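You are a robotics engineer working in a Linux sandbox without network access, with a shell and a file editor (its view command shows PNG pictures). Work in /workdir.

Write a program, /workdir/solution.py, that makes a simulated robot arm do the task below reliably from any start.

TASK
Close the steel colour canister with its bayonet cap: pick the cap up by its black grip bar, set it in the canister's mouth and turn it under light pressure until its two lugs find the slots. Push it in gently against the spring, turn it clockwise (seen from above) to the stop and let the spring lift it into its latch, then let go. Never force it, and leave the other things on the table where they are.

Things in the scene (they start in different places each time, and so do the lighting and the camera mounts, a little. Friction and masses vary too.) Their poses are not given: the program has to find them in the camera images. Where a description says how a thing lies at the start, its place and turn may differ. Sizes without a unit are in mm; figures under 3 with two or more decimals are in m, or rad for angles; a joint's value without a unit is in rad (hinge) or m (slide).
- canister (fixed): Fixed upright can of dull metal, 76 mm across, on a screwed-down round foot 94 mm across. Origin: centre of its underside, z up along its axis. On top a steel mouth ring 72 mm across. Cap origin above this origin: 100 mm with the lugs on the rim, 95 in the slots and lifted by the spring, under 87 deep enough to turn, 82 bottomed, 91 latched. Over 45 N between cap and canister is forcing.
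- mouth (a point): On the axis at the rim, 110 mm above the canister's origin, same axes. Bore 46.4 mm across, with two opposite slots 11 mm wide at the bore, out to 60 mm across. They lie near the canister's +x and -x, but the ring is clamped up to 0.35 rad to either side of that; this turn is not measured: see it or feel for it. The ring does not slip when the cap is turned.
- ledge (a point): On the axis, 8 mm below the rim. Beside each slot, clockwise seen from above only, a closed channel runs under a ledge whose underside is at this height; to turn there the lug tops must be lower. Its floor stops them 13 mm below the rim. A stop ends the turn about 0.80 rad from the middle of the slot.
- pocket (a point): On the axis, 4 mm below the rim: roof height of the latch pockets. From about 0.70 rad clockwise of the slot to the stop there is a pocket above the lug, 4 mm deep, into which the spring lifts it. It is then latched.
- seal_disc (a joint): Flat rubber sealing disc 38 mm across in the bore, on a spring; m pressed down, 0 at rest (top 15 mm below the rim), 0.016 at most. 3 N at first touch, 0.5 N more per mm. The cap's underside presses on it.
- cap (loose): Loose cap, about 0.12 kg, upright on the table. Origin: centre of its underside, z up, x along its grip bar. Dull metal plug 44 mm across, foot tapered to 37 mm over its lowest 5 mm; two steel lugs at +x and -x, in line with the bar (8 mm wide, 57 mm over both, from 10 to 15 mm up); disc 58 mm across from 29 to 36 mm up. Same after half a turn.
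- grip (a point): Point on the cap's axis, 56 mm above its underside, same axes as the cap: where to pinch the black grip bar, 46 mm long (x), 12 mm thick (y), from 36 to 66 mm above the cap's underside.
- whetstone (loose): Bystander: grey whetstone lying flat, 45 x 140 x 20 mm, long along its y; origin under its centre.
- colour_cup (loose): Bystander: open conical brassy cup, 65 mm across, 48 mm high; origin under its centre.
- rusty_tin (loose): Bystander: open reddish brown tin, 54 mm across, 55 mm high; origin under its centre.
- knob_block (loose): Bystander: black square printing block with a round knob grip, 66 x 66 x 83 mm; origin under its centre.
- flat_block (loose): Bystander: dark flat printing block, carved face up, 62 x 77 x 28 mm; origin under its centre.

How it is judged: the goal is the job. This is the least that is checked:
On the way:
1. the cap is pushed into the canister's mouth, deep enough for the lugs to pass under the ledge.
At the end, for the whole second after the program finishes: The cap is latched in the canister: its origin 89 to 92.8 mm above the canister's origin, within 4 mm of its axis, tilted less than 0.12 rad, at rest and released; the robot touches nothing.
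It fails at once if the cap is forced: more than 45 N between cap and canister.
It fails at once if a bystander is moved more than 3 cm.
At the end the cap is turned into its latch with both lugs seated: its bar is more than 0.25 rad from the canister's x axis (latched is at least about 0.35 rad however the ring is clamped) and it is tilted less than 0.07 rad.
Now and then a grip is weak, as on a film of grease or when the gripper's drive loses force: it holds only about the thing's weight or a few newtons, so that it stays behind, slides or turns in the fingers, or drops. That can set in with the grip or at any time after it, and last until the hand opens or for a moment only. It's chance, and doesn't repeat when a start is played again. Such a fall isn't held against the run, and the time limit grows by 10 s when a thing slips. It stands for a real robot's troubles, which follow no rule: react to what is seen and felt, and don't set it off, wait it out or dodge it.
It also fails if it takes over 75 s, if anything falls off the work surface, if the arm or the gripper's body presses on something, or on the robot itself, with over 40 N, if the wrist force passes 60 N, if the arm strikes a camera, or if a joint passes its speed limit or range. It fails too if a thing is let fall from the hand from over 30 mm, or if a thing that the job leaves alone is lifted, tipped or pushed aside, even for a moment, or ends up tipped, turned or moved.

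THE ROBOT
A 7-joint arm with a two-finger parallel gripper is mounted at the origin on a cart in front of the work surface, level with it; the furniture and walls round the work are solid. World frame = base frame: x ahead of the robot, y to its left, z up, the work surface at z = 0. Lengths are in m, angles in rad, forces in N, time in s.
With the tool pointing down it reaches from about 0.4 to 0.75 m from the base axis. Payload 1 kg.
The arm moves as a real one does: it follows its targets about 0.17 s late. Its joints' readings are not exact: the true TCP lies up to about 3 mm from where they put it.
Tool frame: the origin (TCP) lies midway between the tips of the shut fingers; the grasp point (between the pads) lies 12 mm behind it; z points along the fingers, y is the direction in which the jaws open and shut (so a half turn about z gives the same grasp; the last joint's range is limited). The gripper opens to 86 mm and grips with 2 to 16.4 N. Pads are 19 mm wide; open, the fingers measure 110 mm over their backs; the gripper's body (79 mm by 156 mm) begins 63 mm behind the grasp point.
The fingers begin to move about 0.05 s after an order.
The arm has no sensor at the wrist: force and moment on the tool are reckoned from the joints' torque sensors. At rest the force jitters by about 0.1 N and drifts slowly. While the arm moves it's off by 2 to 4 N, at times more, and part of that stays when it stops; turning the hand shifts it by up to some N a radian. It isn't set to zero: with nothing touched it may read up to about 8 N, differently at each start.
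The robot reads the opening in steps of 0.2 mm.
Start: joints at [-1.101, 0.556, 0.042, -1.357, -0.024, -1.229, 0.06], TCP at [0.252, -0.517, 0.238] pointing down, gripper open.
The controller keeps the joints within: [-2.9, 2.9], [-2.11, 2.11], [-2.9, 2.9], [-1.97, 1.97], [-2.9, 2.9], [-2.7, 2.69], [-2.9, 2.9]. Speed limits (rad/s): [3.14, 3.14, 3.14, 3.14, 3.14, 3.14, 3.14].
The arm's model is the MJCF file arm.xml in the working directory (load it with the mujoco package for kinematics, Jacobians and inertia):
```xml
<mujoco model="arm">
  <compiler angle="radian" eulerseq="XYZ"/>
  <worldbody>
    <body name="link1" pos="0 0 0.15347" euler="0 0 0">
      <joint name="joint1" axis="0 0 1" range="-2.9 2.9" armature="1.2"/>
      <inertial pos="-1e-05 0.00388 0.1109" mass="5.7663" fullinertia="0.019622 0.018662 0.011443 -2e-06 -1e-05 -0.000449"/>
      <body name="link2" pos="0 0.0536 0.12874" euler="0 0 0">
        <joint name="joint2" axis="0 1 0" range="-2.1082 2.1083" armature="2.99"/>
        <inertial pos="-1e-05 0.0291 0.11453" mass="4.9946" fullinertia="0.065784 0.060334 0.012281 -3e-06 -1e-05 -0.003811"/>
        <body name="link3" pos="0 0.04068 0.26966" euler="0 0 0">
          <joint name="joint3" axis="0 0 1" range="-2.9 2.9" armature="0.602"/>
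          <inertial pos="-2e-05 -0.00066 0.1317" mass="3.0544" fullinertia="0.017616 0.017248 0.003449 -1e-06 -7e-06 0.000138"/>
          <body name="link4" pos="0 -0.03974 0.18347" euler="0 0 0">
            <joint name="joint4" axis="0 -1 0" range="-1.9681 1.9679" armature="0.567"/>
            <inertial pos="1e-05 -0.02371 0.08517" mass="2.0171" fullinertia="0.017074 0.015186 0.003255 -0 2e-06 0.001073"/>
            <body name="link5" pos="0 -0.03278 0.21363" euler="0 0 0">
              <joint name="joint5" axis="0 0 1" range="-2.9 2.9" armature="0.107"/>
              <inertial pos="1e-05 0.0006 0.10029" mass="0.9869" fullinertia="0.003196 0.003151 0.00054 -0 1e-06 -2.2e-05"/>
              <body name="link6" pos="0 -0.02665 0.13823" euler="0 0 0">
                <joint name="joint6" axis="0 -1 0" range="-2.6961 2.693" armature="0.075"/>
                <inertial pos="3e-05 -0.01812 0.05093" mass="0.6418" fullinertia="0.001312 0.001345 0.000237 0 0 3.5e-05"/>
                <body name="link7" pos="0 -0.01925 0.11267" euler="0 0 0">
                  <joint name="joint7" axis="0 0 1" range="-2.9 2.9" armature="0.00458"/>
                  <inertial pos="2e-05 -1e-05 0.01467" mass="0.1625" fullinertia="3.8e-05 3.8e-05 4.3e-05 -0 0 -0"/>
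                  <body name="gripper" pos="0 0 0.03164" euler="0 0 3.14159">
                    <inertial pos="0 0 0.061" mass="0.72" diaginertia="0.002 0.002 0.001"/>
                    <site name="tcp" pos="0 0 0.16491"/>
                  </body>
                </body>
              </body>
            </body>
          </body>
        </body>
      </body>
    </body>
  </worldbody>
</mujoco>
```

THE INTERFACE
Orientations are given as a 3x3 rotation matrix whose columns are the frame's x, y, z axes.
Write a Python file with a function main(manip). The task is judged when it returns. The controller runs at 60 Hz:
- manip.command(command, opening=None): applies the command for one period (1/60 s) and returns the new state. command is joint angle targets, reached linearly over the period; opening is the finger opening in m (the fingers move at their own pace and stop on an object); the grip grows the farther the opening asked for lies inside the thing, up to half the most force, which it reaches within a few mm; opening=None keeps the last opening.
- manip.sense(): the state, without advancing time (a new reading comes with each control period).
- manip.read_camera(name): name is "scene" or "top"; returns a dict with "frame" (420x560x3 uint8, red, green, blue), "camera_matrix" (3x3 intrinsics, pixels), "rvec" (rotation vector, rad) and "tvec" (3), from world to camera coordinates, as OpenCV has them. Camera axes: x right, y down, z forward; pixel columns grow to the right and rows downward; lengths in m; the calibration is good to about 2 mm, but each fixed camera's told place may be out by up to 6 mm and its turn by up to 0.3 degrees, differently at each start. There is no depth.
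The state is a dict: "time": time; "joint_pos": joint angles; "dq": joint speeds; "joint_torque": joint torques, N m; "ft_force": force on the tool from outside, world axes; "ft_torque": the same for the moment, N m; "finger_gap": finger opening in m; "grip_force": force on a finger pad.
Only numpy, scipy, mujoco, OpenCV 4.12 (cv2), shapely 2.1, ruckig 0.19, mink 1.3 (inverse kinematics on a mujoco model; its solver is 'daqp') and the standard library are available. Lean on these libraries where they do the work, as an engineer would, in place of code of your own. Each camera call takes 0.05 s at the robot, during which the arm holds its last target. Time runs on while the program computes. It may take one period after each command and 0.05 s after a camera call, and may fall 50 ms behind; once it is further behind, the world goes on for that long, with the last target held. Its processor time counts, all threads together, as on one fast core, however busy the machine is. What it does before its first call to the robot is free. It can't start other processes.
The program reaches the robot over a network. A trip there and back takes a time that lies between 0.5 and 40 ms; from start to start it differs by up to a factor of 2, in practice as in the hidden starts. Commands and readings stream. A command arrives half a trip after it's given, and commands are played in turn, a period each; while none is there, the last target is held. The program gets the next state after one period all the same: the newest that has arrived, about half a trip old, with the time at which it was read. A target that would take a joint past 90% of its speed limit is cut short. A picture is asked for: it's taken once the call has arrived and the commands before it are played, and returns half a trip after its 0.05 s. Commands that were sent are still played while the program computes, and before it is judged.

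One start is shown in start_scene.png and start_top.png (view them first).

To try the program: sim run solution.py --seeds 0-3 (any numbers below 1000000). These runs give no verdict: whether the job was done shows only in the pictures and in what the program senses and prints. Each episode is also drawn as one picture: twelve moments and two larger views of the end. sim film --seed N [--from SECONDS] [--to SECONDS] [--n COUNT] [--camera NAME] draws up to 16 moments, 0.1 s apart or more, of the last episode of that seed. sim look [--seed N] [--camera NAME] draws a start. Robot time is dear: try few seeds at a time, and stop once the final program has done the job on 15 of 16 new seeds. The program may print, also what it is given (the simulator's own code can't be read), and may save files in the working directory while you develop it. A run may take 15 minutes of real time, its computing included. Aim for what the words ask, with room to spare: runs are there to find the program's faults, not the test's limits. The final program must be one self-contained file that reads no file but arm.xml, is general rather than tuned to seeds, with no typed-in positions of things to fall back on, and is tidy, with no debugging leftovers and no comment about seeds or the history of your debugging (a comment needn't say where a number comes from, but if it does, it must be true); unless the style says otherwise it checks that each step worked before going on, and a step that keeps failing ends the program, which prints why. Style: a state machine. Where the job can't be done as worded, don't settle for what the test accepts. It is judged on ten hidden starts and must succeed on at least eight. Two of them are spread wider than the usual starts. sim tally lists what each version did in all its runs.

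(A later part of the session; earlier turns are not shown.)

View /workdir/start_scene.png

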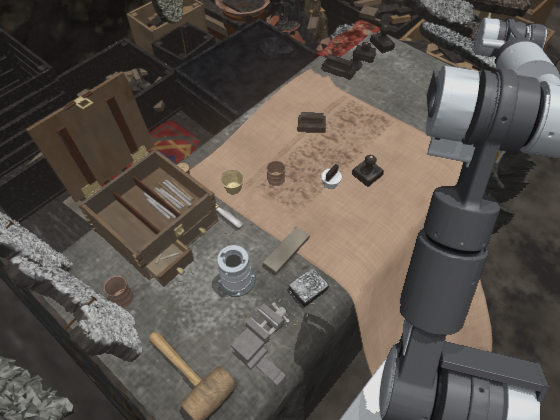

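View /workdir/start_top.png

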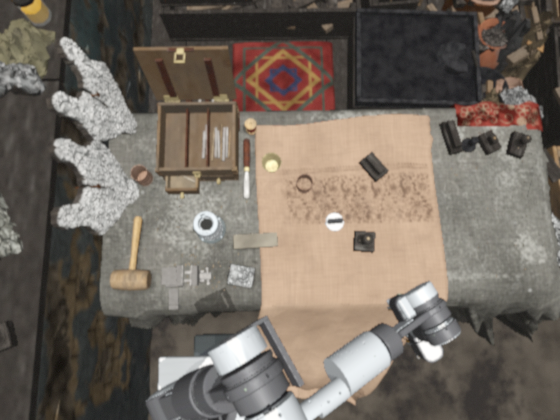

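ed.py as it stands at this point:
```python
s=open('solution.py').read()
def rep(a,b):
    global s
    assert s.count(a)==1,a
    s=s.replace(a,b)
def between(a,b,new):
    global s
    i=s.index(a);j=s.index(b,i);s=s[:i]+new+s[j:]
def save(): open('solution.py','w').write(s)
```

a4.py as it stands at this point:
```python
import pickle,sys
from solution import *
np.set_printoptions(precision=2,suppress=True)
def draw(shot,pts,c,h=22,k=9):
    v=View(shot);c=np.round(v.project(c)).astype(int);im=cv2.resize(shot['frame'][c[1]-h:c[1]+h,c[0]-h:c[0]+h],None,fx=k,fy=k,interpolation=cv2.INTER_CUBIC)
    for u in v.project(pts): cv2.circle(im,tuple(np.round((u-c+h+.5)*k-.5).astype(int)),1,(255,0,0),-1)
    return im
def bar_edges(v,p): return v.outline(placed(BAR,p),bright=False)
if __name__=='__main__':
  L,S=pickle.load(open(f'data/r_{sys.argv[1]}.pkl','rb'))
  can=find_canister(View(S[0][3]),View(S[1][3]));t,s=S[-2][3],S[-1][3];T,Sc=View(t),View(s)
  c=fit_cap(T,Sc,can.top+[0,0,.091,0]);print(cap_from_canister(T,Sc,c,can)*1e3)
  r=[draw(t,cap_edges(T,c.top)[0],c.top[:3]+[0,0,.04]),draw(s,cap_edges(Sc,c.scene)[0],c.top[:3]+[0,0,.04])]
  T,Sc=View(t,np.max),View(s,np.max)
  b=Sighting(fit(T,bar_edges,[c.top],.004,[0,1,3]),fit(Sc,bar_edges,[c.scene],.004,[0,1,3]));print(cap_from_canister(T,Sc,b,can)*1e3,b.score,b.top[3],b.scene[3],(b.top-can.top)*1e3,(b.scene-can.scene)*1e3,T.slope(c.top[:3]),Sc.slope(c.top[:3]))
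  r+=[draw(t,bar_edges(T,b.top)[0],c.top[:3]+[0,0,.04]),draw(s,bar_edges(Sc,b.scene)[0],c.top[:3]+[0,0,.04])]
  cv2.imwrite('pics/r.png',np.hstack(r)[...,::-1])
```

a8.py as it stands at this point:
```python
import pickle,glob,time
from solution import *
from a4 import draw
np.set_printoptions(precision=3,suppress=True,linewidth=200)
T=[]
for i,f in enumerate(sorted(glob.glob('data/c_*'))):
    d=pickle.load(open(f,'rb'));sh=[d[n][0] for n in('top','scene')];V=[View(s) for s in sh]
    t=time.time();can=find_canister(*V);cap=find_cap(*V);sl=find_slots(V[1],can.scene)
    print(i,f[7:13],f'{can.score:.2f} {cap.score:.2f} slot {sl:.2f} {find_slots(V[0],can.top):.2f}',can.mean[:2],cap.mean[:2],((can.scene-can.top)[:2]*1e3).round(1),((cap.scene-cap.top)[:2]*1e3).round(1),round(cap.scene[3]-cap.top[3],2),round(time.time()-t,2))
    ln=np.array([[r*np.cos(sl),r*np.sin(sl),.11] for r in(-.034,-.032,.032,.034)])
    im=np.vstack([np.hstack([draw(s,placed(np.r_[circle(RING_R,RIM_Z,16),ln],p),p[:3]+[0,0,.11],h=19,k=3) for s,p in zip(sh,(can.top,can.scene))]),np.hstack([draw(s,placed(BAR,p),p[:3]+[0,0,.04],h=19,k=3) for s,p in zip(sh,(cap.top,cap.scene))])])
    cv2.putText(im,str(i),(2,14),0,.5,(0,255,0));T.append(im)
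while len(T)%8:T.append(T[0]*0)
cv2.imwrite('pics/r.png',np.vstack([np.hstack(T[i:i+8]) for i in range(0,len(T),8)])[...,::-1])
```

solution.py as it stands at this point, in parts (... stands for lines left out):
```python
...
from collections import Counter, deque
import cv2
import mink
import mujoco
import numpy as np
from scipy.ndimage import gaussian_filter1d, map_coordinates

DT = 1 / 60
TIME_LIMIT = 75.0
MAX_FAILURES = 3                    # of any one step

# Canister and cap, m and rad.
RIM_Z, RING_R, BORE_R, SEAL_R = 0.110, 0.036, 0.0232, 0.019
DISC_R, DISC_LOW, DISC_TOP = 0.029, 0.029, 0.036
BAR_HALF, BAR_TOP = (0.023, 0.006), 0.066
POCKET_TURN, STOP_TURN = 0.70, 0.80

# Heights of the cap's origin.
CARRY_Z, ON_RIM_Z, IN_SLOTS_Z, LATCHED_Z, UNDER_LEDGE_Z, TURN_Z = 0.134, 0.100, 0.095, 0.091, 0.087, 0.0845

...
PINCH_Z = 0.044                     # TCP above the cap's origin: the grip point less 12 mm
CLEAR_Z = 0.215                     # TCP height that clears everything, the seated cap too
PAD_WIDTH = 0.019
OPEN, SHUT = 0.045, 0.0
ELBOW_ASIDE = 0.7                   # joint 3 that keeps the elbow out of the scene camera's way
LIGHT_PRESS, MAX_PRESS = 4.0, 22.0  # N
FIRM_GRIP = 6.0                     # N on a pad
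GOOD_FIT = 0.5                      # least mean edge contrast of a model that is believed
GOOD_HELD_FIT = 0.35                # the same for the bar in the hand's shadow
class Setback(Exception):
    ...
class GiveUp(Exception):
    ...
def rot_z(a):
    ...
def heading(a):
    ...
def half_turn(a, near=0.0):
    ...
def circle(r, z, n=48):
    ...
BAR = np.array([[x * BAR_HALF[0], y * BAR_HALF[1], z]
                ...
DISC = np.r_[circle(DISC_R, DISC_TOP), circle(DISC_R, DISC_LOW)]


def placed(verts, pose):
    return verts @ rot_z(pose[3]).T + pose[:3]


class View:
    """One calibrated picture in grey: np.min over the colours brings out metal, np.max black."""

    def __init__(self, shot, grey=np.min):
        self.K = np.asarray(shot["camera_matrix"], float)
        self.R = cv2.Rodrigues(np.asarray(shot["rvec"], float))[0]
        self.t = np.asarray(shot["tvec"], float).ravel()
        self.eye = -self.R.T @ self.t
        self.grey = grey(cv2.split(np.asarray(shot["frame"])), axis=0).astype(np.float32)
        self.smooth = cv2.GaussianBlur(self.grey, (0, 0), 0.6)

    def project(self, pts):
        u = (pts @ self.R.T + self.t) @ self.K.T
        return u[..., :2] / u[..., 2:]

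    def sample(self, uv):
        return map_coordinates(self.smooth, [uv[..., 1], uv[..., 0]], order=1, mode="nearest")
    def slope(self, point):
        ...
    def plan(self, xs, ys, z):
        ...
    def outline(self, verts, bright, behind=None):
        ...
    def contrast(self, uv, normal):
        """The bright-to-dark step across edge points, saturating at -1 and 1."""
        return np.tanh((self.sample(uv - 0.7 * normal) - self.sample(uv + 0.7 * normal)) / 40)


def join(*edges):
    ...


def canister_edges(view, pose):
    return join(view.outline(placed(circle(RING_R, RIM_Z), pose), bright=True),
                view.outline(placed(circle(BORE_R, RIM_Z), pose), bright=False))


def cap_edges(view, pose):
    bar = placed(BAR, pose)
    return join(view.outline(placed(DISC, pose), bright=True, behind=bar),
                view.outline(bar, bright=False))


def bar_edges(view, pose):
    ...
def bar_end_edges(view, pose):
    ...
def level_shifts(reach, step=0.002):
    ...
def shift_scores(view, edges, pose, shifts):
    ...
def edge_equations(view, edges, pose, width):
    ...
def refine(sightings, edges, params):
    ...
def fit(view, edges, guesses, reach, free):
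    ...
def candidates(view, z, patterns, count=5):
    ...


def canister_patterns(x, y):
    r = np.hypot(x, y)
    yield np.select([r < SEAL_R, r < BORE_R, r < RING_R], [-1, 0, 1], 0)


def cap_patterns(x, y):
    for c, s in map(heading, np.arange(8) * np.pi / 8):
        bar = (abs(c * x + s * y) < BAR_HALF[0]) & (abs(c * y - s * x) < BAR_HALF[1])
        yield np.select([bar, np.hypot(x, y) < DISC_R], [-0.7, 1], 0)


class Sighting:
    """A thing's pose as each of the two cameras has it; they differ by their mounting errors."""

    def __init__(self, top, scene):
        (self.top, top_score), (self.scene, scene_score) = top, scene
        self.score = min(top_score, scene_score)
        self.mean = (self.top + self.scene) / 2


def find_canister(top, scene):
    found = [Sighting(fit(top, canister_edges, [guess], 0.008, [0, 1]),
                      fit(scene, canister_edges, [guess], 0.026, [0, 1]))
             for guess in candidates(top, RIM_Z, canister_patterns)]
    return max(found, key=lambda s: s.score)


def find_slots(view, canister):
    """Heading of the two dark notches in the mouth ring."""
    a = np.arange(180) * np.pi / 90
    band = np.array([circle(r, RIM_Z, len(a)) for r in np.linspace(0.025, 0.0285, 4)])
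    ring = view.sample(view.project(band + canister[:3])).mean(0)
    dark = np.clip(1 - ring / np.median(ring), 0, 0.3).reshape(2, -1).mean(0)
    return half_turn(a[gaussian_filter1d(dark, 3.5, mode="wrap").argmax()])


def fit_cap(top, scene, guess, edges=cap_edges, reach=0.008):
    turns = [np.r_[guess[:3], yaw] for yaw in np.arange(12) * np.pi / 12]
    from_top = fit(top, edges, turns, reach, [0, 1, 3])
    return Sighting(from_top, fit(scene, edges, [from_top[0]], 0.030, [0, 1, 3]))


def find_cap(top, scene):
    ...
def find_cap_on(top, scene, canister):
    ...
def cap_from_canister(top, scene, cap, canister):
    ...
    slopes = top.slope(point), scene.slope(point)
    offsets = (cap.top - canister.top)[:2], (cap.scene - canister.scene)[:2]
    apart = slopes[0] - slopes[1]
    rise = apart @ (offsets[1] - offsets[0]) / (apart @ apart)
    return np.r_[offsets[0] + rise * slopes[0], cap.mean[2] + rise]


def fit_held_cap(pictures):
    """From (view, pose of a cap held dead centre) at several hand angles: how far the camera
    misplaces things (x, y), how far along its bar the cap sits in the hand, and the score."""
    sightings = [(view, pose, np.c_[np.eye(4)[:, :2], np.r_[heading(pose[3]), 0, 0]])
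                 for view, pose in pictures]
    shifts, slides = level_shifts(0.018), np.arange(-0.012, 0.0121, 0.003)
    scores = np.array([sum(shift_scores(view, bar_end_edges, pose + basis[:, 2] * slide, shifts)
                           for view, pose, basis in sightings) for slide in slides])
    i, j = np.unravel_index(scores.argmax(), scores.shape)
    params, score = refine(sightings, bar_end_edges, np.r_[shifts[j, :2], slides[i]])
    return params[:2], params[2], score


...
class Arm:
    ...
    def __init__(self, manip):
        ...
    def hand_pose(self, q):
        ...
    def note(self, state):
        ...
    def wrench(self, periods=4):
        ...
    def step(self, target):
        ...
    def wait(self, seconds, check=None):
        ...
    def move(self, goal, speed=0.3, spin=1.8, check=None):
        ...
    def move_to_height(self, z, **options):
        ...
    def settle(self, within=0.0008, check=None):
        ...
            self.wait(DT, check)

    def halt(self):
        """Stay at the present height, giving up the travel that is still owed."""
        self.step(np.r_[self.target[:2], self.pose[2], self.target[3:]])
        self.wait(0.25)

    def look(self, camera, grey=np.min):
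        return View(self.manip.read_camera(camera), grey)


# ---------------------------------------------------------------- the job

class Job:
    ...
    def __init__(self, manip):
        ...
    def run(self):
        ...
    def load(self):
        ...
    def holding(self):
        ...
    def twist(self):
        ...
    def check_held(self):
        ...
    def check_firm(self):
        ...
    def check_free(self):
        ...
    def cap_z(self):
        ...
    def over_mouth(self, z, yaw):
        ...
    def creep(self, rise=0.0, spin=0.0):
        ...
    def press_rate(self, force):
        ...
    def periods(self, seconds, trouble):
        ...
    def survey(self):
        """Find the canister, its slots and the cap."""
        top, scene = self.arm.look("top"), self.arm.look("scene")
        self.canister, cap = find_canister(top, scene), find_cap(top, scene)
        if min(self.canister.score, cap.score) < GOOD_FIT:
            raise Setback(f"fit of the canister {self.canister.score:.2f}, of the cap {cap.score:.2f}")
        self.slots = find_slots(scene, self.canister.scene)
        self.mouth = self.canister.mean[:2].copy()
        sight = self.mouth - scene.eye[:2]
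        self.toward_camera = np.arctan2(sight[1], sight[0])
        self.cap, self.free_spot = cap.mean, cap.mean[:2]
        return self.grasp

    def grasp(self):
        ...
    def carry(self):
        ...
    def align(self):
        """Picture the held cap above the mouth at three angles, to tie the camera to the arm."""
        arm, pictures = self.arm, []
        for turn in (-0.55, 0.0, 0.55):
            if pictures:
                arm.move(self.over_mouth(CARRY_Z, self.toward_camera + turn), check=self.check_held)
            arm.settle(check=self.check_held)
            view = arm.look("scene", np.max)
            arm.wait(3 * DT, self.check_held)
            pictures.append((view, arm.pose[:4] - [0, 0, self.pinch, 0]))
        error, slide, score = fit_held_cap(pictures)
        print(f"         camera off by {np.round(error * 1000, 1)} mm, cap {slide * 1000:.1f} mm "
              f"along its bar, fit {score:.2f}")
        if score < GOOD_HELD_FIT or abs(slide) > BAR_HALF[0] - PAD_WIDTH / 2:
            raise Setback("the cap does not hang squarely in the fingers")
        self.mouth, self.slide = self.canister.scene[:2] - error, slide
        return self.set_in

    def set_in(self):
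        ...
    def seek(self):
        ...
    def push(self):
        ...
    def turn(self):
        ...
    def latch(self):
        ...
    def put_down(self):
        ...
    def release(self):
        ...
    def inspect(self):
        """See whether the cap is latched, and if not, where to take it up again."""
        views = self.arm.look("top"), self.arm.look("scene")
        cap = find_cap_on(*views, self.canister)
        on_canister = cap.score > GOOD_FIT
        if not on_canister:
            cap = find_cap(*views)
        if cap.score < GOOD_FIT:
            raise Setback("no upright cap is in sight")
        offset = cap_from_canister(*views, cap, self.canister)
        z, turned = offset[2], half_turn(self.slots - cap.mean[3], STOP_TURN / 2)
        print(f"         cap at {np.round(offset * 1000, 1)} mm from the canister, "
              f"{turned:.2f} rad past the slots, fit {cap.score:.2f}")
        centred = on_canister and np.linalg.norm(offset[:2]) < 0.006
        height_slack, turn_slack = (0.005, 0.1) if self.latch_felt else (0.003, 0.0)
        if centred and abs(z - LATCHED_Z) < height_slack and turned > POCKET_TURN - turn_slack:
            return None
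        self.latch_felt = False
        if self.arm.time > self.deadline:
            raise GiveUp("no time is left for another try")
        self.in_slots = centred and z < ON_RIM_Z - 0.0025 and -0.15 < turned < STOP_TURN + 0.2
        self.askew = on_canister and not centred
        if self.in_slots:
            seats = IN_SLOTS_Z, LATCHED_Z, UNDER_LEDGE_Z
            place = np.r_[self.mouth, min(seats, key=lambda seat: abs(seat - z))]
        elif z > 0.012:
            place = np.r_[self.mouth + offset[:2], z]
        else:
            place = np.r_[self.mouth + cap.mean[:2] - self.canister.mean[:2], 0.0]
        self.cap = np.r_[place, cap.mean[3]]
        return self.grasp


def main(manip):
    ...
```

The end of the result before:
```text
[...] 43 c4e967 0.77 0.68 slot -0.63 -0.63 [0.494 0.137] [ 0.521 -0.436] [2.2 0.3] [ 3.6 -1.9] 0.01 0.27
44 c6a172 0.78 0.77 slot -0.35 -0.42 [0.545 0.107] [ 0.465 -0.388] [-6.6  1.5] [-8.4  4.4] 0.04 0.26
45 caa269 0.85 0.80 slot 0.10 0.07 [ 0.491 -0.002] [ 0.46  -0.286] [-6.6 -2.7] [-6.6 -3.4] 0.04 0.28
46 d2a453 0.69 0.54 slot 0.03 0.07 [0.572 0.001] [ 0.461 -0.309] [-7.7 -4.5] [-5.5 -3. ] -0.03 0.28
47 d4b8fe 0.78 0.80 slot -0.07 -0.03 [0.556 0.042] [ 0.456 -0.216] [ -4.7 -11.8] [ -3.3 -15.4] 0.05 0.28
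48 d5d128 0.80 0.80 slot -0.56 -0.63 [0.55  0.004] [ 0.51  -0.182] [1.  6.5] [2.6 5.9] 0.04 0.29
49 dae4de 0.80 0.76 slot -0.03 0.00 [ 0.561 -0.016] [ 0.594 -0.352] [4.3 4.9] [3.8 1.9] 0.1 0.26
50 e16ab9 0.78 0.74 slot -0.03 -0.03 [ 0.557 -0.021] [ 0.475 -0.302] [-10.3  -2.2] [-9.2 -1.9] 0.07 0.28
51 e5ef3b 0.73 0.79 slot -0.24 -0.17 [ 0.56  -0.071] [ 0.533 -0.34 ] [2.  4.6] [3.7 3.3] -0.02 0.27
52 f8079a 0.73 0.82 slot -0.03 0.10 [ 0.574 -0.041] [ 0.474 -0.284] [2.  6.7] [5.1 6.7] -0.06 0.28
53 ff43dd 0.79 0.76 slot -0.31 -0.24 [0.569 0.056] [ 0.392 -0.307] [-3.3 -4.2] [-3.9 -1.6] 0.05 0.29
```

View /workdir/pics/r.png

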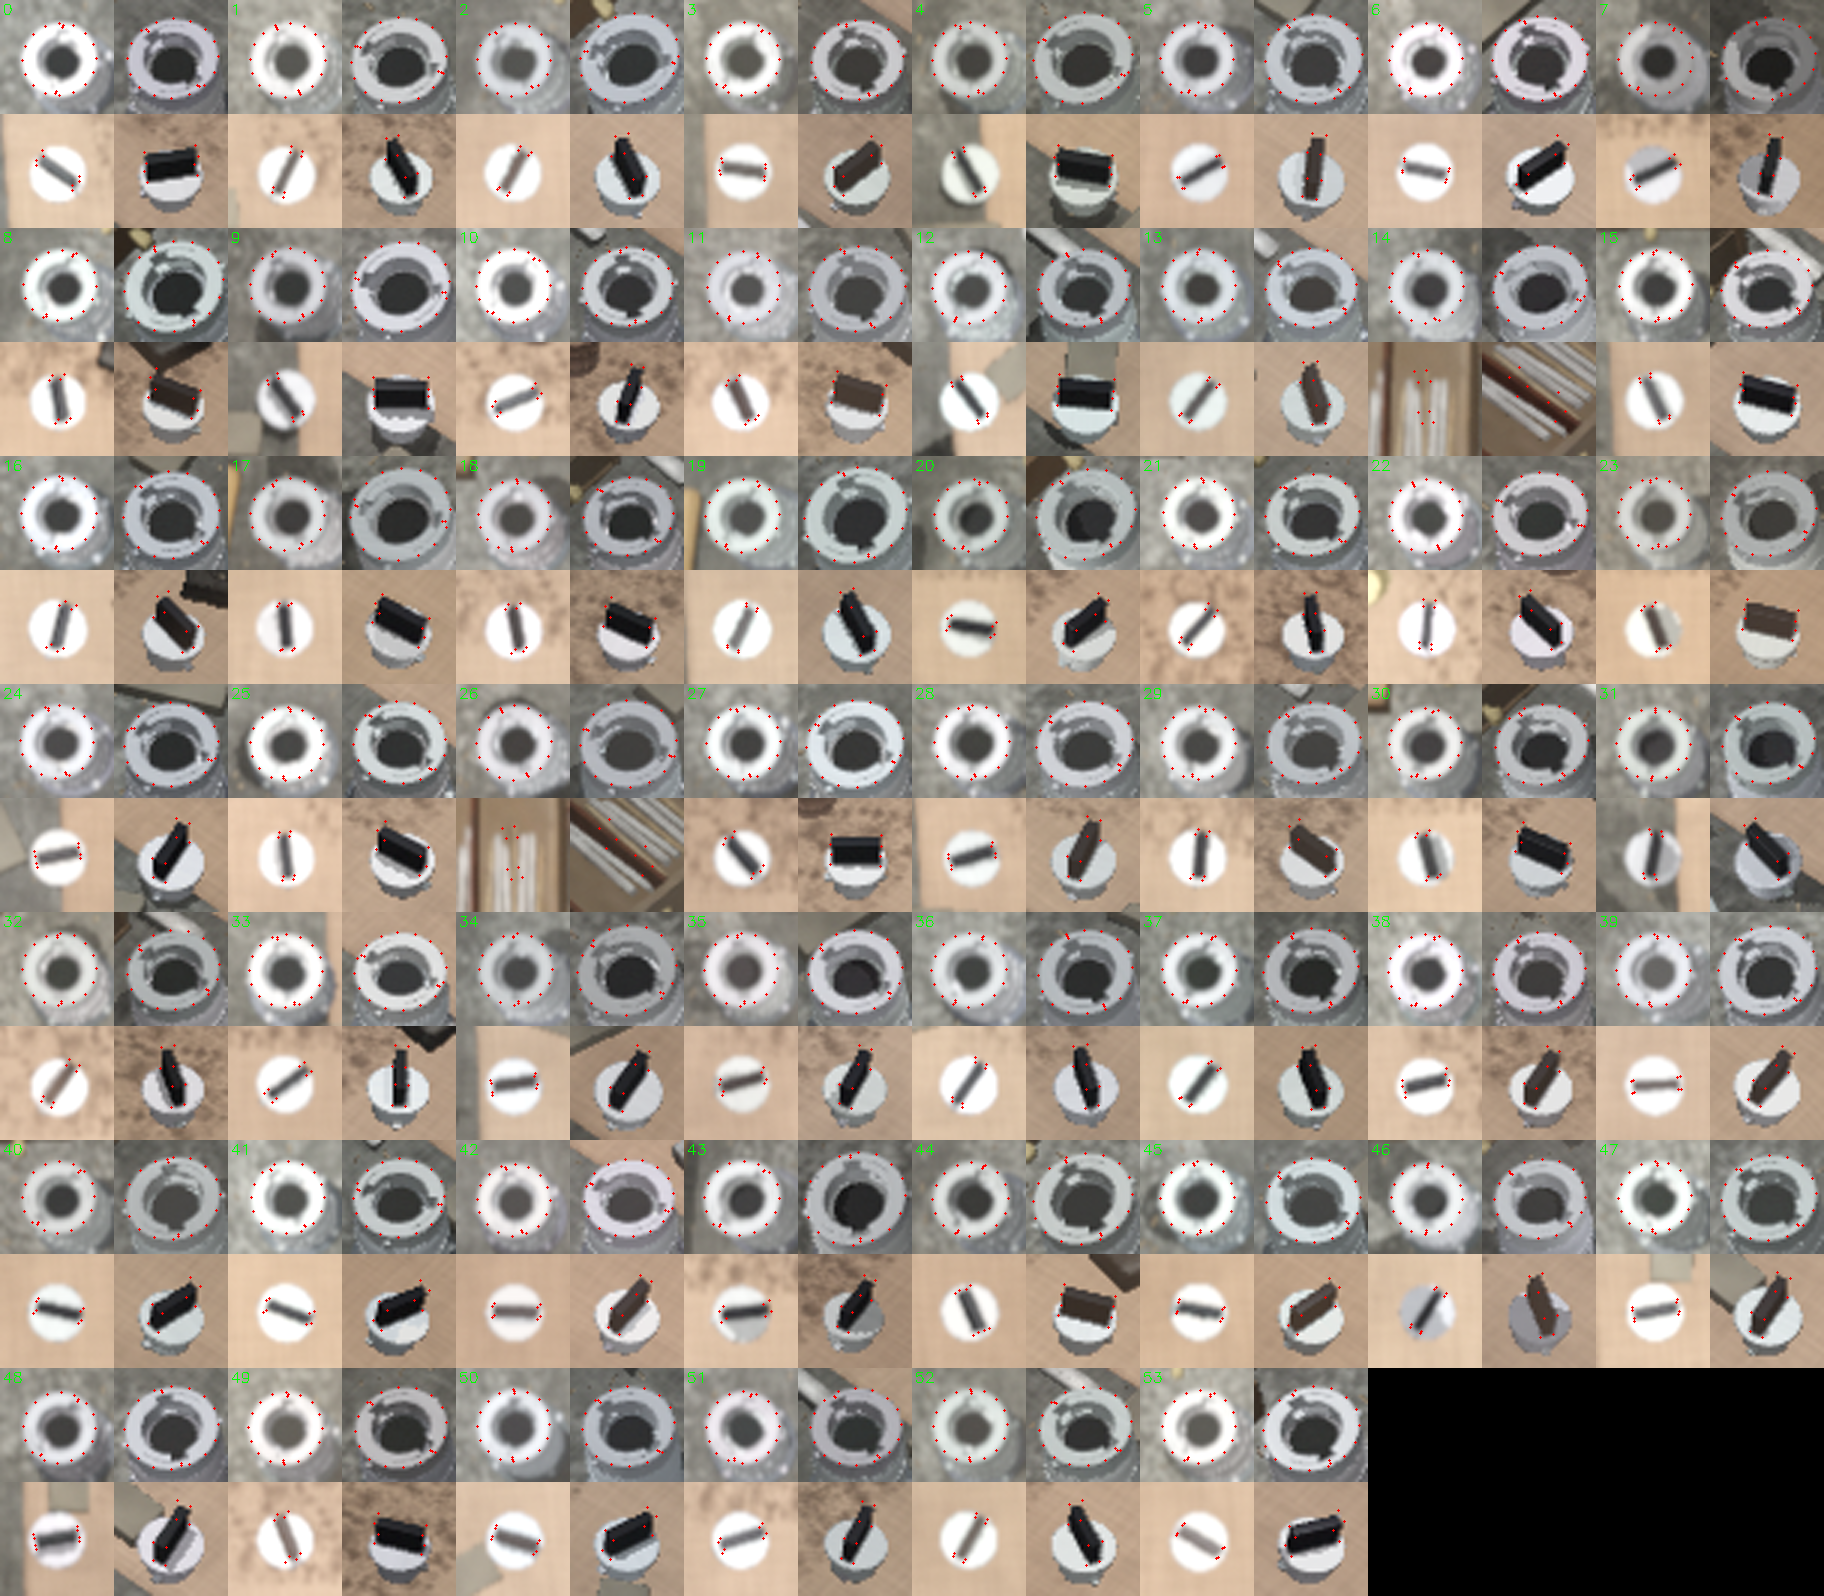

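```bash
cd /workdir; python - <<'E'
from ed import *
between('class View:','    def project','''def metal(frame):
    """A grey value that is high on bare metal and low on coloured things, in shade too."""
    low, high = np.min(cv2.split(frame), axis=0), brightness(frame)
    return np.maximum(low - 1.2 * (high - low), 0).astype(np.float32)


def brightness(frame):
    """A grey value that is low on black only."""
    return np.max(cv2.split(frame), axis=0).astype(np.float32)


class View:
    """One calibrated picture, turned into grey by metal or brightness."""

    def __init__(self, shot, grey):
        self.K = np.asarray(shot["camera_matrix"], float)
        self.R = cv2.Rodrigues(np.asarray(shot["rvec"], float))[0]
        self.t = np.asarray(shot["tvec"], float).ravel()
        self.eye = -self.R.T @ self.t
        self.grey = grey(np.asarray(shot["frame"]))
        self.smooth = cv2.GaussianBlur(self.grey, (0, 0), 0.6)

''')
rep('''        """The bright-to-dark step across edge points, saturating at -1 and 1."""
        return np.tanh((self.sample(uv - 0.7 * normal) - self.sample(uv + 0.7 * normal)) / 40)
''','''        """The relative bright-to-dark step across edge points, saturating at -1 and 1."""
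        bright, dark = self.sample(uv - 0.7 * normal), self.sample(uv + 0.7 * normal)
        return np.tanh((bright - dark) / (15 + 0.07 * (bright + dark)))
''')
between('def cap_edges','def bar_edges','''def disc_edges(view, pose):
    return view.outline(placed(DISC, pose), bright=True, behind=placed(BAR, pose))


''')
between('def cap_patterns','class Sighting','''def bar_patterns(x, y):
    for c, s in map(heading, np.arange(8) * np.pi / 8):
        yield (abs(c * x + s * y) > BAR_HALF[0]) | (abs(c * y - s * x) > BAR_HALF[1])


def cap_patterns(x, y):
    for beside_bar in bar_patterns(x, y):
        yield beside_bar & (np.hypot(x, y) < DISC_R)


''')
between('def find_canister','def find_slots','''class Pair:
    """The pictures of the top and the scene camera, in both kinds of grey."""

    def __init__(self, top, scene):
        self.metal = View(top, metal), View(scene, metal)
        self.bright = View(top, brightness), View(scene, brightness)


def find_canister(pair):
    top, scene = pair.metal
    found = [Sighting(fit(top, canister_edges, [guess], 0.008, [0, 1]),
                      fit(scene, canister_edges, [guess], 0.030, [0, 1]))
             for guess in candidates(top, RIM_Z, canister_patterns)]
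    return max(found, key=lambda s: s.score)


''')
between('def fit_cap(','def fit_held_cap','''def fit_bar(pair, guess, reach):
    """The cap near a guess, by its black bar, which stands out in any light."""
    top, scene = pair.bright
    turns = [np.r_[guess[:3], yaw] for yaw in np.arange(12) * np.pi / 12]
    from_top = fit(top, bar_edges, turns, reach, [0, 1, 3])
    return Sighting(from_top, fit(scene, bar_edges, [from_top[0]], 0.030, [0, 1, 3]))


def find_cap(pair):
    """The cap standing on the table or on something low: a black bar on a metal disc."""
    found = [fit_bar(pair, guess, 0.010)
             for guess in (*candidates(pair.metal[0], DISC_TOP, cap_patterns),
                           *candidates(pair.bright[0], (DISC_TOP + BAR_TOP) / 2, bar_patterns))]
    for cap in found:
        disc = np.mean([shift_scores(view, disc_edges, pose, level_shifts(0.002)).max()
                        for view, pose in zip(pair.metal, (cap.top, cap.scene))])
        cap.score = 0.7 * cap.score + 0.3 * disc
    return max(found, key=lambda s: s.score)


def cap_from_canister(pair, cap, canister, play):
    """The cap's origin relative to the canister's, in which the cameras' mounting errors
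    cancel. play is how far from the canister's axis the cap is expected to be."""
    point = cap.mean[:3] + [0, 0, DISC_TOP]
    rows = [(np.eye(3)[:2] / play, np.zeros(2))]
    for view, seen, blur in zip(pair.bright, (cap.top - canister.top, cap.scene - canister.scene),
                                (0.0015, 0.0005)):
        rows.append((np.c_[np.eye(2), -view.slope(point)] / blur, seen[:2] / blur))
    return np.linalg.lstsq(*join(*rows), rcond=None)[0] + [0, 0, cap.mean[2]]


''')
between('    def look(self','# ------','''    def look(self):
        return Pair(self.manip.read_camera("top"), self.manip.read_camera("scene"))


''')
rep('''        top, scene = self.arm.look("top"), self.arm.look("scene")
        self.canister, cap = find_canister(top, scene), find_cap(top, scene)
''','''        pair = self.arm.look()
        scene = pair.metal[1]
        self.canister, cap = find_canister(pair), find_cap(pair)
''')
rep('arm.look("scene", np.max)','View(arm.manip.read_camera("scene"), brightness)')
between('        views = self.arm.look("top")','        height_slack','''        pair = self.arm.look()
        cap = fit_bar(pair, self.canister.top + [0, 0, LATCHED_Z, 0], 0.034)
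        on_canister = cap.score > GOOD_FIT
        if not on_canister:
            cap = find_cap(pair)
        if cap.score < GOOD_FIT:
            raise Setback("no upright cap is in sight")
        offset = cap_from_canister(pair, cap, self.canister, play=10.0)
        centred = on_canister and np.linalg.norm(offset[:2]) < 0.006
        if centred:
            offset = cap_from_canister(pair, cap, self.canister, play=BORE_R - PLUG_R)
        z, turned = offset[2], half_turn(self.slots - cap.mean[3], STOP_TURN / 2)
        print(f"         cap at {np.round(offset * 1000, 1)} mm from the canister, "
              f"{turned:.2f} rad past the slots, fit {cap.score:.2f}")
''')
rep("DISC_R, DISC_LOW, DISC_TOP = 0.029,","PLUG_R, DISC_R, DISC_LOW, DISC_TOP = 0.022, 0.029,")
save()
E
sed -i 's/v=View(shot);/v=View(shot,metal);/' a4.py
cat > a8.py <<'E'
import pickle,glob,time,solution as so
from solution import *
from a4 import draw
np.set_printoptions(precision=3,suppress=True,linewidth=200)
last=[]
def mx(f,key):
    last[:]=f;return max(f,key=key)
so.max=lambda *a,**k: mx(a[0],k['key']) if 'key' in k else max(*a)
def second(b): return max([s.score for s in last if np.linalg.norm((s.mean-b.mean)[:2])>.02])
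T=[]
for i,f in enumerate(sorted(glob.glob('data/c_*'))):
    d=pickle.load(open(f,'rb'));sh=[d[n][0] for n in('top','scene')];P=Pair(*sh);V=P.metal
    t=time.time();can=find_canister(P);s1=second(can);cap=find_cap(P);s2=second(cap);sl=find_slots(V[1],can.scene)
    bare=fit_bar(P,can.top+[0,0,.091,0],.034).score
    print(i,f[7:13],f'{can.score:.2f}/{s1:.2f} {cap.score:.2f}/{s2:.2f} bare {bare:.2f} slot {sl:.2f} {find_slots(V[0],can.top):.2f}',can.scene[:2].round(4),cap.mean[:2],((cap.scene-cap.top-can.scene+can.top)[:2]*1e3).round(1),round(cap.scene[3]-cap.top[3],2),round(cap_from_canister(P,cap,can,10)[2]*1e3),round(time.time()-t,2))
    ln=np.array([[r*np.cos(sl),r*np.sin(sl),.11] for r in(-.034,-.032,.032,.034)])
    im=np.vstack([np.hstack([draw(s,placed(np.r_[circle(RING_R,RIM_Z,16),ln],p),p[:3]+[0,0,.11],h=19,k=3) for s,p in zip(sh,(can.top,can.scene))]),np.hstack([draw(s,placed(BAR,p),p[:3]+[0,0,.04],h=19,k=3) for s,p in zip(sh,(cap.top,cap.scene))])])
    cv2.putText(im,str(i),(2,14),0,.5,(0,255,0));T.append(im)
while len(T)%8:T.append(T[0]*0)
cv2.imwrite('pics/r.png',np.vstack([np.hstack(T[i:i+8]) for i in range(0,len(T),8)])[...,::-1])
for f in sorted(glob.glob('data/r_*')):
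  L,S=pickle.load(open(f,'rb'));can=find_canister(Pair(S[0][3],S[1][3]))
  for i in range(2,len(S)):
    if S[i][0]=='top':
      P=Pair(S[i][3],S[i+1][3]);c=fit_bar(P,can.top+[0,0,.091,0],.034);print(f,i,round(float(c.score),2),cap_from_canister(P,c,can,10)*1e3,cap_from_canister(P,c,can,.0012)*1e3)
E
python a8.py
cat > a9.py <<'E'
from solution import *
import time
class M:
    def __init__(s): s.q=np.array([-1.101, 0.556, 0.042, -1.357, -0.024, -1.229, 0.06]);s.v=0
    def sense(s): return dict(time=0,finger_gap=0,joint_pos=s.q,ft_force=np.zeros(3),ft_torque=np.zeros(3))
    def command(s,q,o): s.v=max(s.v,abs(q-s.q).max()*60);s.q=q.copy();return s.sense()
for r in(.40,.42,.44,.46,.48,.5,.7,.74,.77,.79):
  for z0,z in((.178,.128),(.13,.044)):
    m=M();A=Arm(m)
    try:
        A.move([r,0,z0,0,.7],speed=.45);q0=m.q.copy();A.move_to_height(z,speed=.2);print(r,z,q0[2:4].round(2),m.q.round(2),round(m.v,2),(A.pose-A.target).round(4))
    except GiveUp as e: print(r,z,e,m.q.round(2))
E
python a9.py
```

```text
0 12029f 0.77/0.21 0.81/0.33 bare 0.33 slot -0.10 -0.03 [ 0.533 -0.02 ] [ 0.577 -0.2  ] [0.7 0.6] 0.11 0 0.32
1 1271c8 0.74/0.22 0.84/0.33 bare 0.23 slot 0.38 0.31 [0.511 0.029] [ 0.57  -0.265] [0.2 1.3] -0.09 -2 0.31
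2 16f6ac 0.68/0.22 0.84/0.30 bare 0.39 slot 0.63 0.59 [0.557 0.119] [ 0.452 -0.293] [-1.9  2.1] -0.03 -5 0.31
3 1ec103 0.83/0.21 0.85/0.35 bare 0.29 slot -0.56 -0.52 [ 0.507 -0.062] [ 0.527 -0.192] [0.8 0.5] 0.02 0 0.32
4 24e927 0.76/0.21 0.85/0.34 bare 0.28 slot 0.28 0.24 [0.54  0.104] [ 0.525 -0.129] [-1.1 -0.4] 0.03 0 0.3
5 27b958 0.76/0.19 0.89/0.35 bare 0.30 slot -0.21 -0.14 [0.48  0.009] [ 0.369 -0.317] [2.5 1.6] 0.02 -1 0.32
6 336599 0.72/0.21 0.83/0.34 bare 0.38 slot -0.49 -0.49 [ 0.489 -0.028] [ 0.455 -0.225] [ 2.  -1.3] 0.11 3 0.31
7 375281 0.54/0.20 0.87/0.29 bare 0.28 slot -0.56 -0.38 [ 0.525 -0.015] [ 0.511 -0.385] [ 1.3 -0.1] -0.04 1 0.3
8 4352e7 0.78/0.18 0.87/0.36 bare 0.29 slot -0.35 -0.31 [0.566 0.118] [ 0.545 -0.373] [ 1.2 -0.6] 0.03 2 0.33
9 4358db 0.75/0.21 0.84/0.35 bare 0.29 slot 0.52 0.49 [0.516 0.08 ] [ 0.522 -0.139] [-0.2 -0.5] 0.03 1 0.3
10 43a40f 0.76/0.18 0.83/0.32 bare 0.44 slot -0.63 -0.49 [ 0.547 -0.055] [ 0.574 -0.343] [-0.  -0.5] -0.05 1 0.31
11 45b139 0.53/0.18 0.86/0.32 bare 0.35 slot -0.45 -0.38 [0.528 0.029] [ 0.552 -0.357] [-0.4  0.4] 0.03 -1 0.32
12 45b1dd 0.69/0.22 0.87/0.32 bare 0.36 slot -0.38 -0.35 [ 0.568 -0.051] [ 0.482 -0.166] [-1.  1.] 0.06 -2 0.31
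13 473e68 0.67/0.20 0.86/0.32 bare 0.43 slot 0.07 -0.03 [ 0.543 -0.068] [ 0.449 -0.321] [0.8 2. ] -0.02 -3 0.34
14 48ba74 0.65/0.20 0.87/0.32 bare 0.34 slot 0.28 0.31 [0.555 0.004] [ 0.566 -0.221] [ 2.1 -0. ] 0.07 1 0.33
15 52482d 0.79/0.22 0.87/0.36 bare 0.43 slot 0.07 0.07 [ 0.607 -0.036] [ 0.469 -0.193] [-0.1  0.1] 0.0 0 0.31
16 5447a0 0.76/0.19 0.84/0.35 bare 0.29 slot -0.07 -0.21 [ 0.484 -0.013] [ 0.478 -0.438] [-1.5  3.7] -0.01 -7 0.33
17 56632e 0.70/0.20 0.89/0.33 bare 0.28 slot 0.52 0.56 [0.522 0.144] [ 0.42  -0.299] [-0.5  1.3] 0.01 -2 0.34
18 57b2ac 0.68/0.21 0.85/0.32 bare 0.35 slot -0.03 0.00 [ 0.603 -0.014] [ 0.568 -0.358] [-0.4  0.1] 0.01 -1 0.33
19 655af9 0.78/0.23 0.84/0.31 bare 0.34 slot -0.49 -0.49 [0.54  0.153] [ 0.438 -0.209] [0.6 0.8] -0.07 -1 0.34
20 6a8a54 0.75/0.18 0.89/0.32 bare 0.25 slot -0.17 -0.17 [0.569 0.132] [ 0.492 -0.369] [0.6 1.8] 0.07 -2 0.33
21 6b57ff 0.75/0.19 0.87/0.34 bare 0.40 slot -0.07 -0.03 [0.583 0.008] [ 0.626 -0.342] [0.  0.4] -0.1 -1 0.33
22 6f39b1 0.75/0.21 0.84/0.33 bare 0.31 slot 0.38 0.31 [ 0.53  -0.008] [ 0.635 -0.243] [-0.7  1. ] -0.1 -2 0.33
23 7112d0 0.74/0.17 0.85/0.31 bare 0.47 slot 0.17 0.21 [0.559 0.05 ] [ 0.49  -0.324] [-1.3  2.5] 0.04 -5 0.32
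24 7525a3 0.71/0.20 0.83/0.35 bare 0.42 slot 0.35 0.17 [0.495 0.014] [ 0.548 -0.142] [1.7 1.1] 0.06 0 0.33
25 7caf0c 0.76/0.22 0.87/0.39 bare 0.57 slot -0.07 -0.21 [ 0.462 -0.076] [ 0.538 -0.222] [ 1.5 -0.3] -0.0 2 0.33
26 7db2e7 0.68/0.19 0.80/0.29 bare 0.29 slot 0.38 0.38 [ 0.483 -0.007] [ 0.417 -0.342] [0.3 1.9] 0.02 -3 0.34
27 7de55a 0.79/0.20 0.87/0.33 bare 0.50 slot 0.21 0.17 [0.491 0.026] [ 0.588 -0.315] [0.2 0.4] -0.01 0 0.35
28 83a280 0.82/0.18 0.90/0.36 bare 0.28 slot 0.10 0.14 [0.525 0.04 ] [ 0.544 -0.202] [ 0.2 -0.1] 0.02 0 0.33
29 86fbee 0.71/0.18 0.91/0.33 bare 0.35 slot -0.17 -0.24 [ 0.549 -0.04 ] [ 0.546 -0.315] [0.2 2.7] -0.03 -4 0.32
30 87d476 0.79/0.20 0.88/0.35 bare 0.30 slot -0.24 -0.24 [0.599 0.002] [ 0.503 -0.322] [1.7 4. ] -0.01 -5 0.32
31 918c12 0.76/0.22 0.84/0.33 bare 0.25 slot 0.00 0.00 [ 0.546 -0.001] [ 0.563 -0.121] [-2.5  0.9] -0.08 -4 0.32
32 9277e1 0.70/0.20 0.82/0.32 bare 0.28 slot 0.07 0.07 [ 0.586 -0.037] [ 0.599 -0.326] [-1.5  1.3] -0.09 -3 0.34
33 933992 0.76/0.18 0.89/0.33 bare 0.42 slot 0.28 0.21 [ 0.518 -0.103] [ 0.508 -0.407] [0.2 2.3] -0.03 -3 0.33
34 a4bd4f 0.65/0.19 0.87/0.31 bare 0.33 slot 0.10 0.14 [0.53  0.091] [ 0.455 -0.188] [0.  2.8] 0.04 -5 0.32
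35 a7a71f 0.70/0.22 0.86/0.35 bare 0.44 slot 0.10 0.14 [ 0.502 -0.007] [ 0.527 -0.259] [1.  1.5] 0.06 -2 0.32
36 ab1304 0.67/0.21 0.84/0.37 bare 0.42 slot -0.38 -0.38 [0.525 0.022] [ 0.514 -0.24 ] [0.3 0. ] -0.13 0 0.32
37 ad6c81 0.80/0.19 0.91/0.33 bare 0.38 slot -0.31 -0.31 [0.554 0.045] [ 0.398 -0.327] [-0.7  1.3] -0.03 -2 0.34
38 b4fc2d 0.72/0.19 0.84/0.32 bare 0.39 slot -0.28 -0.24 [ 0.549 -0.026] [ 0.593 -0.242] [2.6 0. ] -0.03 2 0.34
39 b82c63 0.69/0.20 0.83/0.34 bare 0.40 slot -0.07 -0.10 [0.52  0.096] [ 0.362 -0.324] [ 1.5 -1.2] 0.01 3 0.32
40 b9f1b7 0.73/0.20 0.90/0.31 bare 0.27 slot -0.66 -0.66 [0.582 0.035] [ 0.45  -0.334] [0.7 0.3] 0.05 0 0.32
41 bc3a75 0.75/0.21 0.84/0.33 bare 0.30 slot 0.52 0.49 [ 0.54  -0.047] [ 0.407 -0.403] [ 0.8 -0.1] -0.01 1 0.32
42 bcd842 0.73/0.19 0.84/0.32 bare 0.38 slot 0.28 0.24 [ 0.533 -0.086] [ 0.449 -0.336] [0.4 1.3] 0.02 -2 0.32
43 c4e967 0.81/0.20 0.88/0.34 bare 0.34 slot -0.63 -0.63 [0.495 0.137] [ 0.52  -0.435] [1.3 1.5] -0.03 -1 0.32
44 c6a172 0.80/0.20 0.86/0.35 bare 0.37 slot -0.35 -0.42 [0.542 0.108] [ 0.465 -0.387] [-3.5  2.6] 0.05 -6 0.3
45 caa269 0.83/0.20 0.87/0.35 bare 0.29 slot 0.10 0.03 [ 0.488 -0.003] [ 0.46  -0.285] [-0.   0.5] 0.04 -1 0.31
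46 d2a453 0.68/0.19 0.85/0.29 bare 0.26 slot 0.03 0.07 [ 0.568 -0.001] [ 0.46  -0.309] [1.7 1.7] -0.02 -1 0.32
47 d4b8fe 0.76/0.20 0.84/0.34 bare 0.45 slot -0.07 -0.03 [0.553 0.036] [ 0.455 -0.215] [ 1.5 -2.1] 0.01 5 0.32
48 d5d128 0.80/0.22 0.87/0.33 bare 0.27 slot -0.56 -0.63 [0.551 0.007] [ 0.509 -0.182] [1.8 1.2] 0.03 0 0.33
49 dae4de 0.79/0.21 0.77/0.36 bare 0.32 slot -0.03 0.00 [ 0.564 -0.014] [ 0.594 -0.351] [-1.3 -2.5] 0.1 3 0.3
50 e16ab9 0.76/0.20 0.87/0.36 bare 0.34 slot -0.03 -0.03 [ 0.552 -0.022] [ 0.473 -0.302] [2.5 3.3] 0.05 -3 0.3
51 e5ef3b 0.72/0.20 0.83/0.34 bare 0.47 slot -0.24 -0.21 [ 0.561 -0.069] [ 0.532 -0.34 ] [1.2 1.1] -0.02 -1 0.33
52 f8079a 0.73/0.20 0.87/0.33 bare 0.38 slot -0.03 0.10 [ 0.575 -0.038] [ 0.474 -0.284] [1.3 2.7] -0.06 -3 0.31
53 ff43dd 0.78/0.21 0.79/0.31 bare 0.36 slot -0.31 -0.24 [0.567 0.054] [ 0.391 -0.306] [-1.1  2.9] 0.05 -5 0.31
data/r_24e927.pkl 2 0.28 [17.676  3.848 48.939] [ 9.748  5.943 64.564]
data/r_24e927.pkl 7 0.83 [-0.991  0.611 91.502] [-0.411  0.318 90.242]
data/r_24e927.pkl 9 0.83 [-0.799  0.69  91.326] [-0.298  0.411 90.218]
data/r_24e927.pkl 11 0.83 [-0.736  0.749 91.444] [-0.256  0.469 90.37 ]
data/r_336599.pkl 5 0.8 [-0.628  0.811 92.355] [-0.209  0.392 91.309]
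data/r_4352e7.pkl 2 0.28 [ 6.769 -3.404 46.149] [ 2.73  -1.656 54.556]
data/r_4352e7.pkl 7 0.76 [-1.13  -0.068 90.913] [-0.548 -0.23  89.773]
data/r_45b139.pkl 2 0.35 [-24.828 -27.617  91.772] [-19.995 -24.949  87.68 ]
data/r_45b139.pkl 7 0.74 [-0.461  0.968 91.353] [-0.05   0.613 90.419]
data/r_655af9.pkl 5 0.81 [ 0.15  -0.716 95.36 ] [-0.018 -0.569 95.758]
data/r_655af9.pkl 7 0.79 [-1.981  1.681 95.259] [-0.752  1.138 92.665]
data/r_7db2e7.pkl 2 0.29 [-11.694   0.396  56.932] [-7.202 -2.185 47.304]
data/r_7db2e7.pkl 4 0.29 [-11.757   0.459  57.228] [-7.228 -2.156 47.507]
data/r_87d476.pkl 5 0.85 [-0.88   0.19  91.645] [-0.383 -0.054 90.762]
data/r_b4fc2d.pkl 5 0.84 [-1.088  0.463 91.639] [-0.516  0.067 90.458]
data/r_bcd842.pkl 5 0.85 [-0.693  0.135 90.462] [-0.4   -0.082 89.876]
data/r_c4e967.pkl 2 0.34 [ 1.444 -8.292 69.742] [-0.47  -6.4   74.906]
data/r_c4e967.pkl 6 0.64 [27.968 -1.857 99.531] [ 13.63    2.592 128.702]
data/r_c4e967.pkl 8 0.34 [ 1.491 -8.314 69.614] [-0.448 -6.411 74.835]
data/r_c4e967.pkl 13 0.8 [-1.93   0.706 94.938] [-0.912  0.292 92.682]
data/r_c6a172.pkl 5 0.8 [-2.028  0.893 93.223] [-0.825  0.393 90.834]
data/r_e5ef3b.pkl 5 0.81 [-0.678  0.898 91.334] [-0.169  0.429 90.236]
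data/r_ff43dd.pkl 3 0.64 [12.697  6.472 96.103] [  7.17    7.393 104.951]
data/r_ff43dd.pkl 5 0.35 [ 5.119 -3.096 48.557] [ 1.939 -1.398 54.645]
data/r_ff43dd.pkl 10 0.8 [-0.878  1.073 92.04 ] [-0.223  0.66  90.752]
0.4 0.128 [-0.13 -1.95] [ 0.32  0.48 -0.34 -1.95  0.23 -0.75 -0.16] 2.12 [ 0.      0.      0.      0.     -1.0439]
0.4 0.044 [-0.34 -1.95] [ 0.39  0.73 -0.49 -1.95  0.59 -0.61 -0.49] 2.32 [ 0.     -0.      0.      0.     -1.1943]
0.42 0.128 [ 0.08 -1.95] [ 0.16  0.45 -0.14 -1.95  0.09 -0.75 -0.03] 1.79 [ 0.      0.      0.      0.     -0.8391]
0.42 0.044 [-0.13 -1.95] [ 0.27  0.68 -0.31 -1.95  0.36 -0.57 -0.28] 2.04 [ 0.     -0.      0.      0.     -1.0069]
0.44 0.128 [ 0.3  -1.95] [ 0.01  0.43  0.06 -1.95 -0.04 -0.76  0.09] 1.41 [ 0.      0.      0.      0.     -0.6363]
0.44 0.044 [ 0.07 -1.95] [ 0.15  0.64 -0.13 -1.95  0.15 -0.56 -0.08] 1.74 [ 0.     -0.      0.      0.     -0.8315]
0.46 0.128 [ 0.52 -1.95] [-0.15  0.43  0.27 -1.95 -0.16 -0.78  0.21] 1.0 [ 0.      0.      0.      0.     -0.4304]
0.46 0.044 [ 0.28 -1.95] [ 0.02  0.62  0.04 -1.95 -0.05 -0.57  0.1 ] 1.38 [ 0.     -0.      0.      0.     -0.6568]
0.48 0.128 [ 0.7  -1.94] [-0.31  0.44  0.48 -1.95 -0.28 -0.82  0.33] 1.1 [ 0.     -0.      0.      0.     -0.2158]
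0.48 0.044 [ 0.49 -1.95] [-0.11  0.61  0.22 -1.95 -0.23 -0.6   0.26] 0.9 [ 0.     -0.      0.      0.     -0.4753]
0.5 0.128 [ 0.7  -1.88] [-0.46  0.47  0.7  -1.94 -0.39 -0.87  0.45] 0.51 [ 0.  0.  0.  0. -0.]
0.5 0.044 [ 0.7  -1.94] [-0.25  0.62  0.42 -1.95 -0.4  -0.65  0.42] 0.74 [ 0.     -0.      0.      0.     -0.2802]
0.7 0.128 [ 0.7  -1.11] [-0.31  0.87  0.7  -1.18 -0.54 -1.27  0.36] 0.52 [ 0.  0.  0.  0. -0.]
0.7 0.044 [ 0.7  -1.18] [-0.32  0.96  0.7  -1.26 -0.62 -1.13  0.42] 0.51 [-0.  0.  0.  0. -0.]
0.74 0.128 [ 0.7  -0.86] [-0.25  0.97  0.7  -0.95 -0.57 -1.39  0.31] 0.54 [ 0.  0.  0.  0. -0.]
0.74 0.044 [ 0.7  -0.95] [-0.27  1.05  0.7  -1.04 -0.63 -1.24  0.36] 0.53 [-0.  0.  0.  0. -0.]
0.77 0.128 [ 0.7  -0.58] [-0.19  1.06  0.7  -0.71 -0.6  -1.5   0.25] 0.57 [ 0.  0.  0.  0. -0.]
0.77 0.044 [ 0.7  -0.71] [-0.22  1.13  0.7  -0.83 -0.64 -1.34  0.29] 0.55 [-0.  0.  0.  0. -0.]
0.79 0.128 [ 1.03 -0.27] [-0.12  1.16  0.7  -0.45 -0.63 -1.62  0.17] 2.4 [ 0.  0.  0.  0. -0.]
0.79 0.044 [ 0.7  -0.45] [-0.17  1.2   0.7  -0.64 -0.65 -1.43  0.23] 0.57 [-0.  0.  0.  0. -0.]
```

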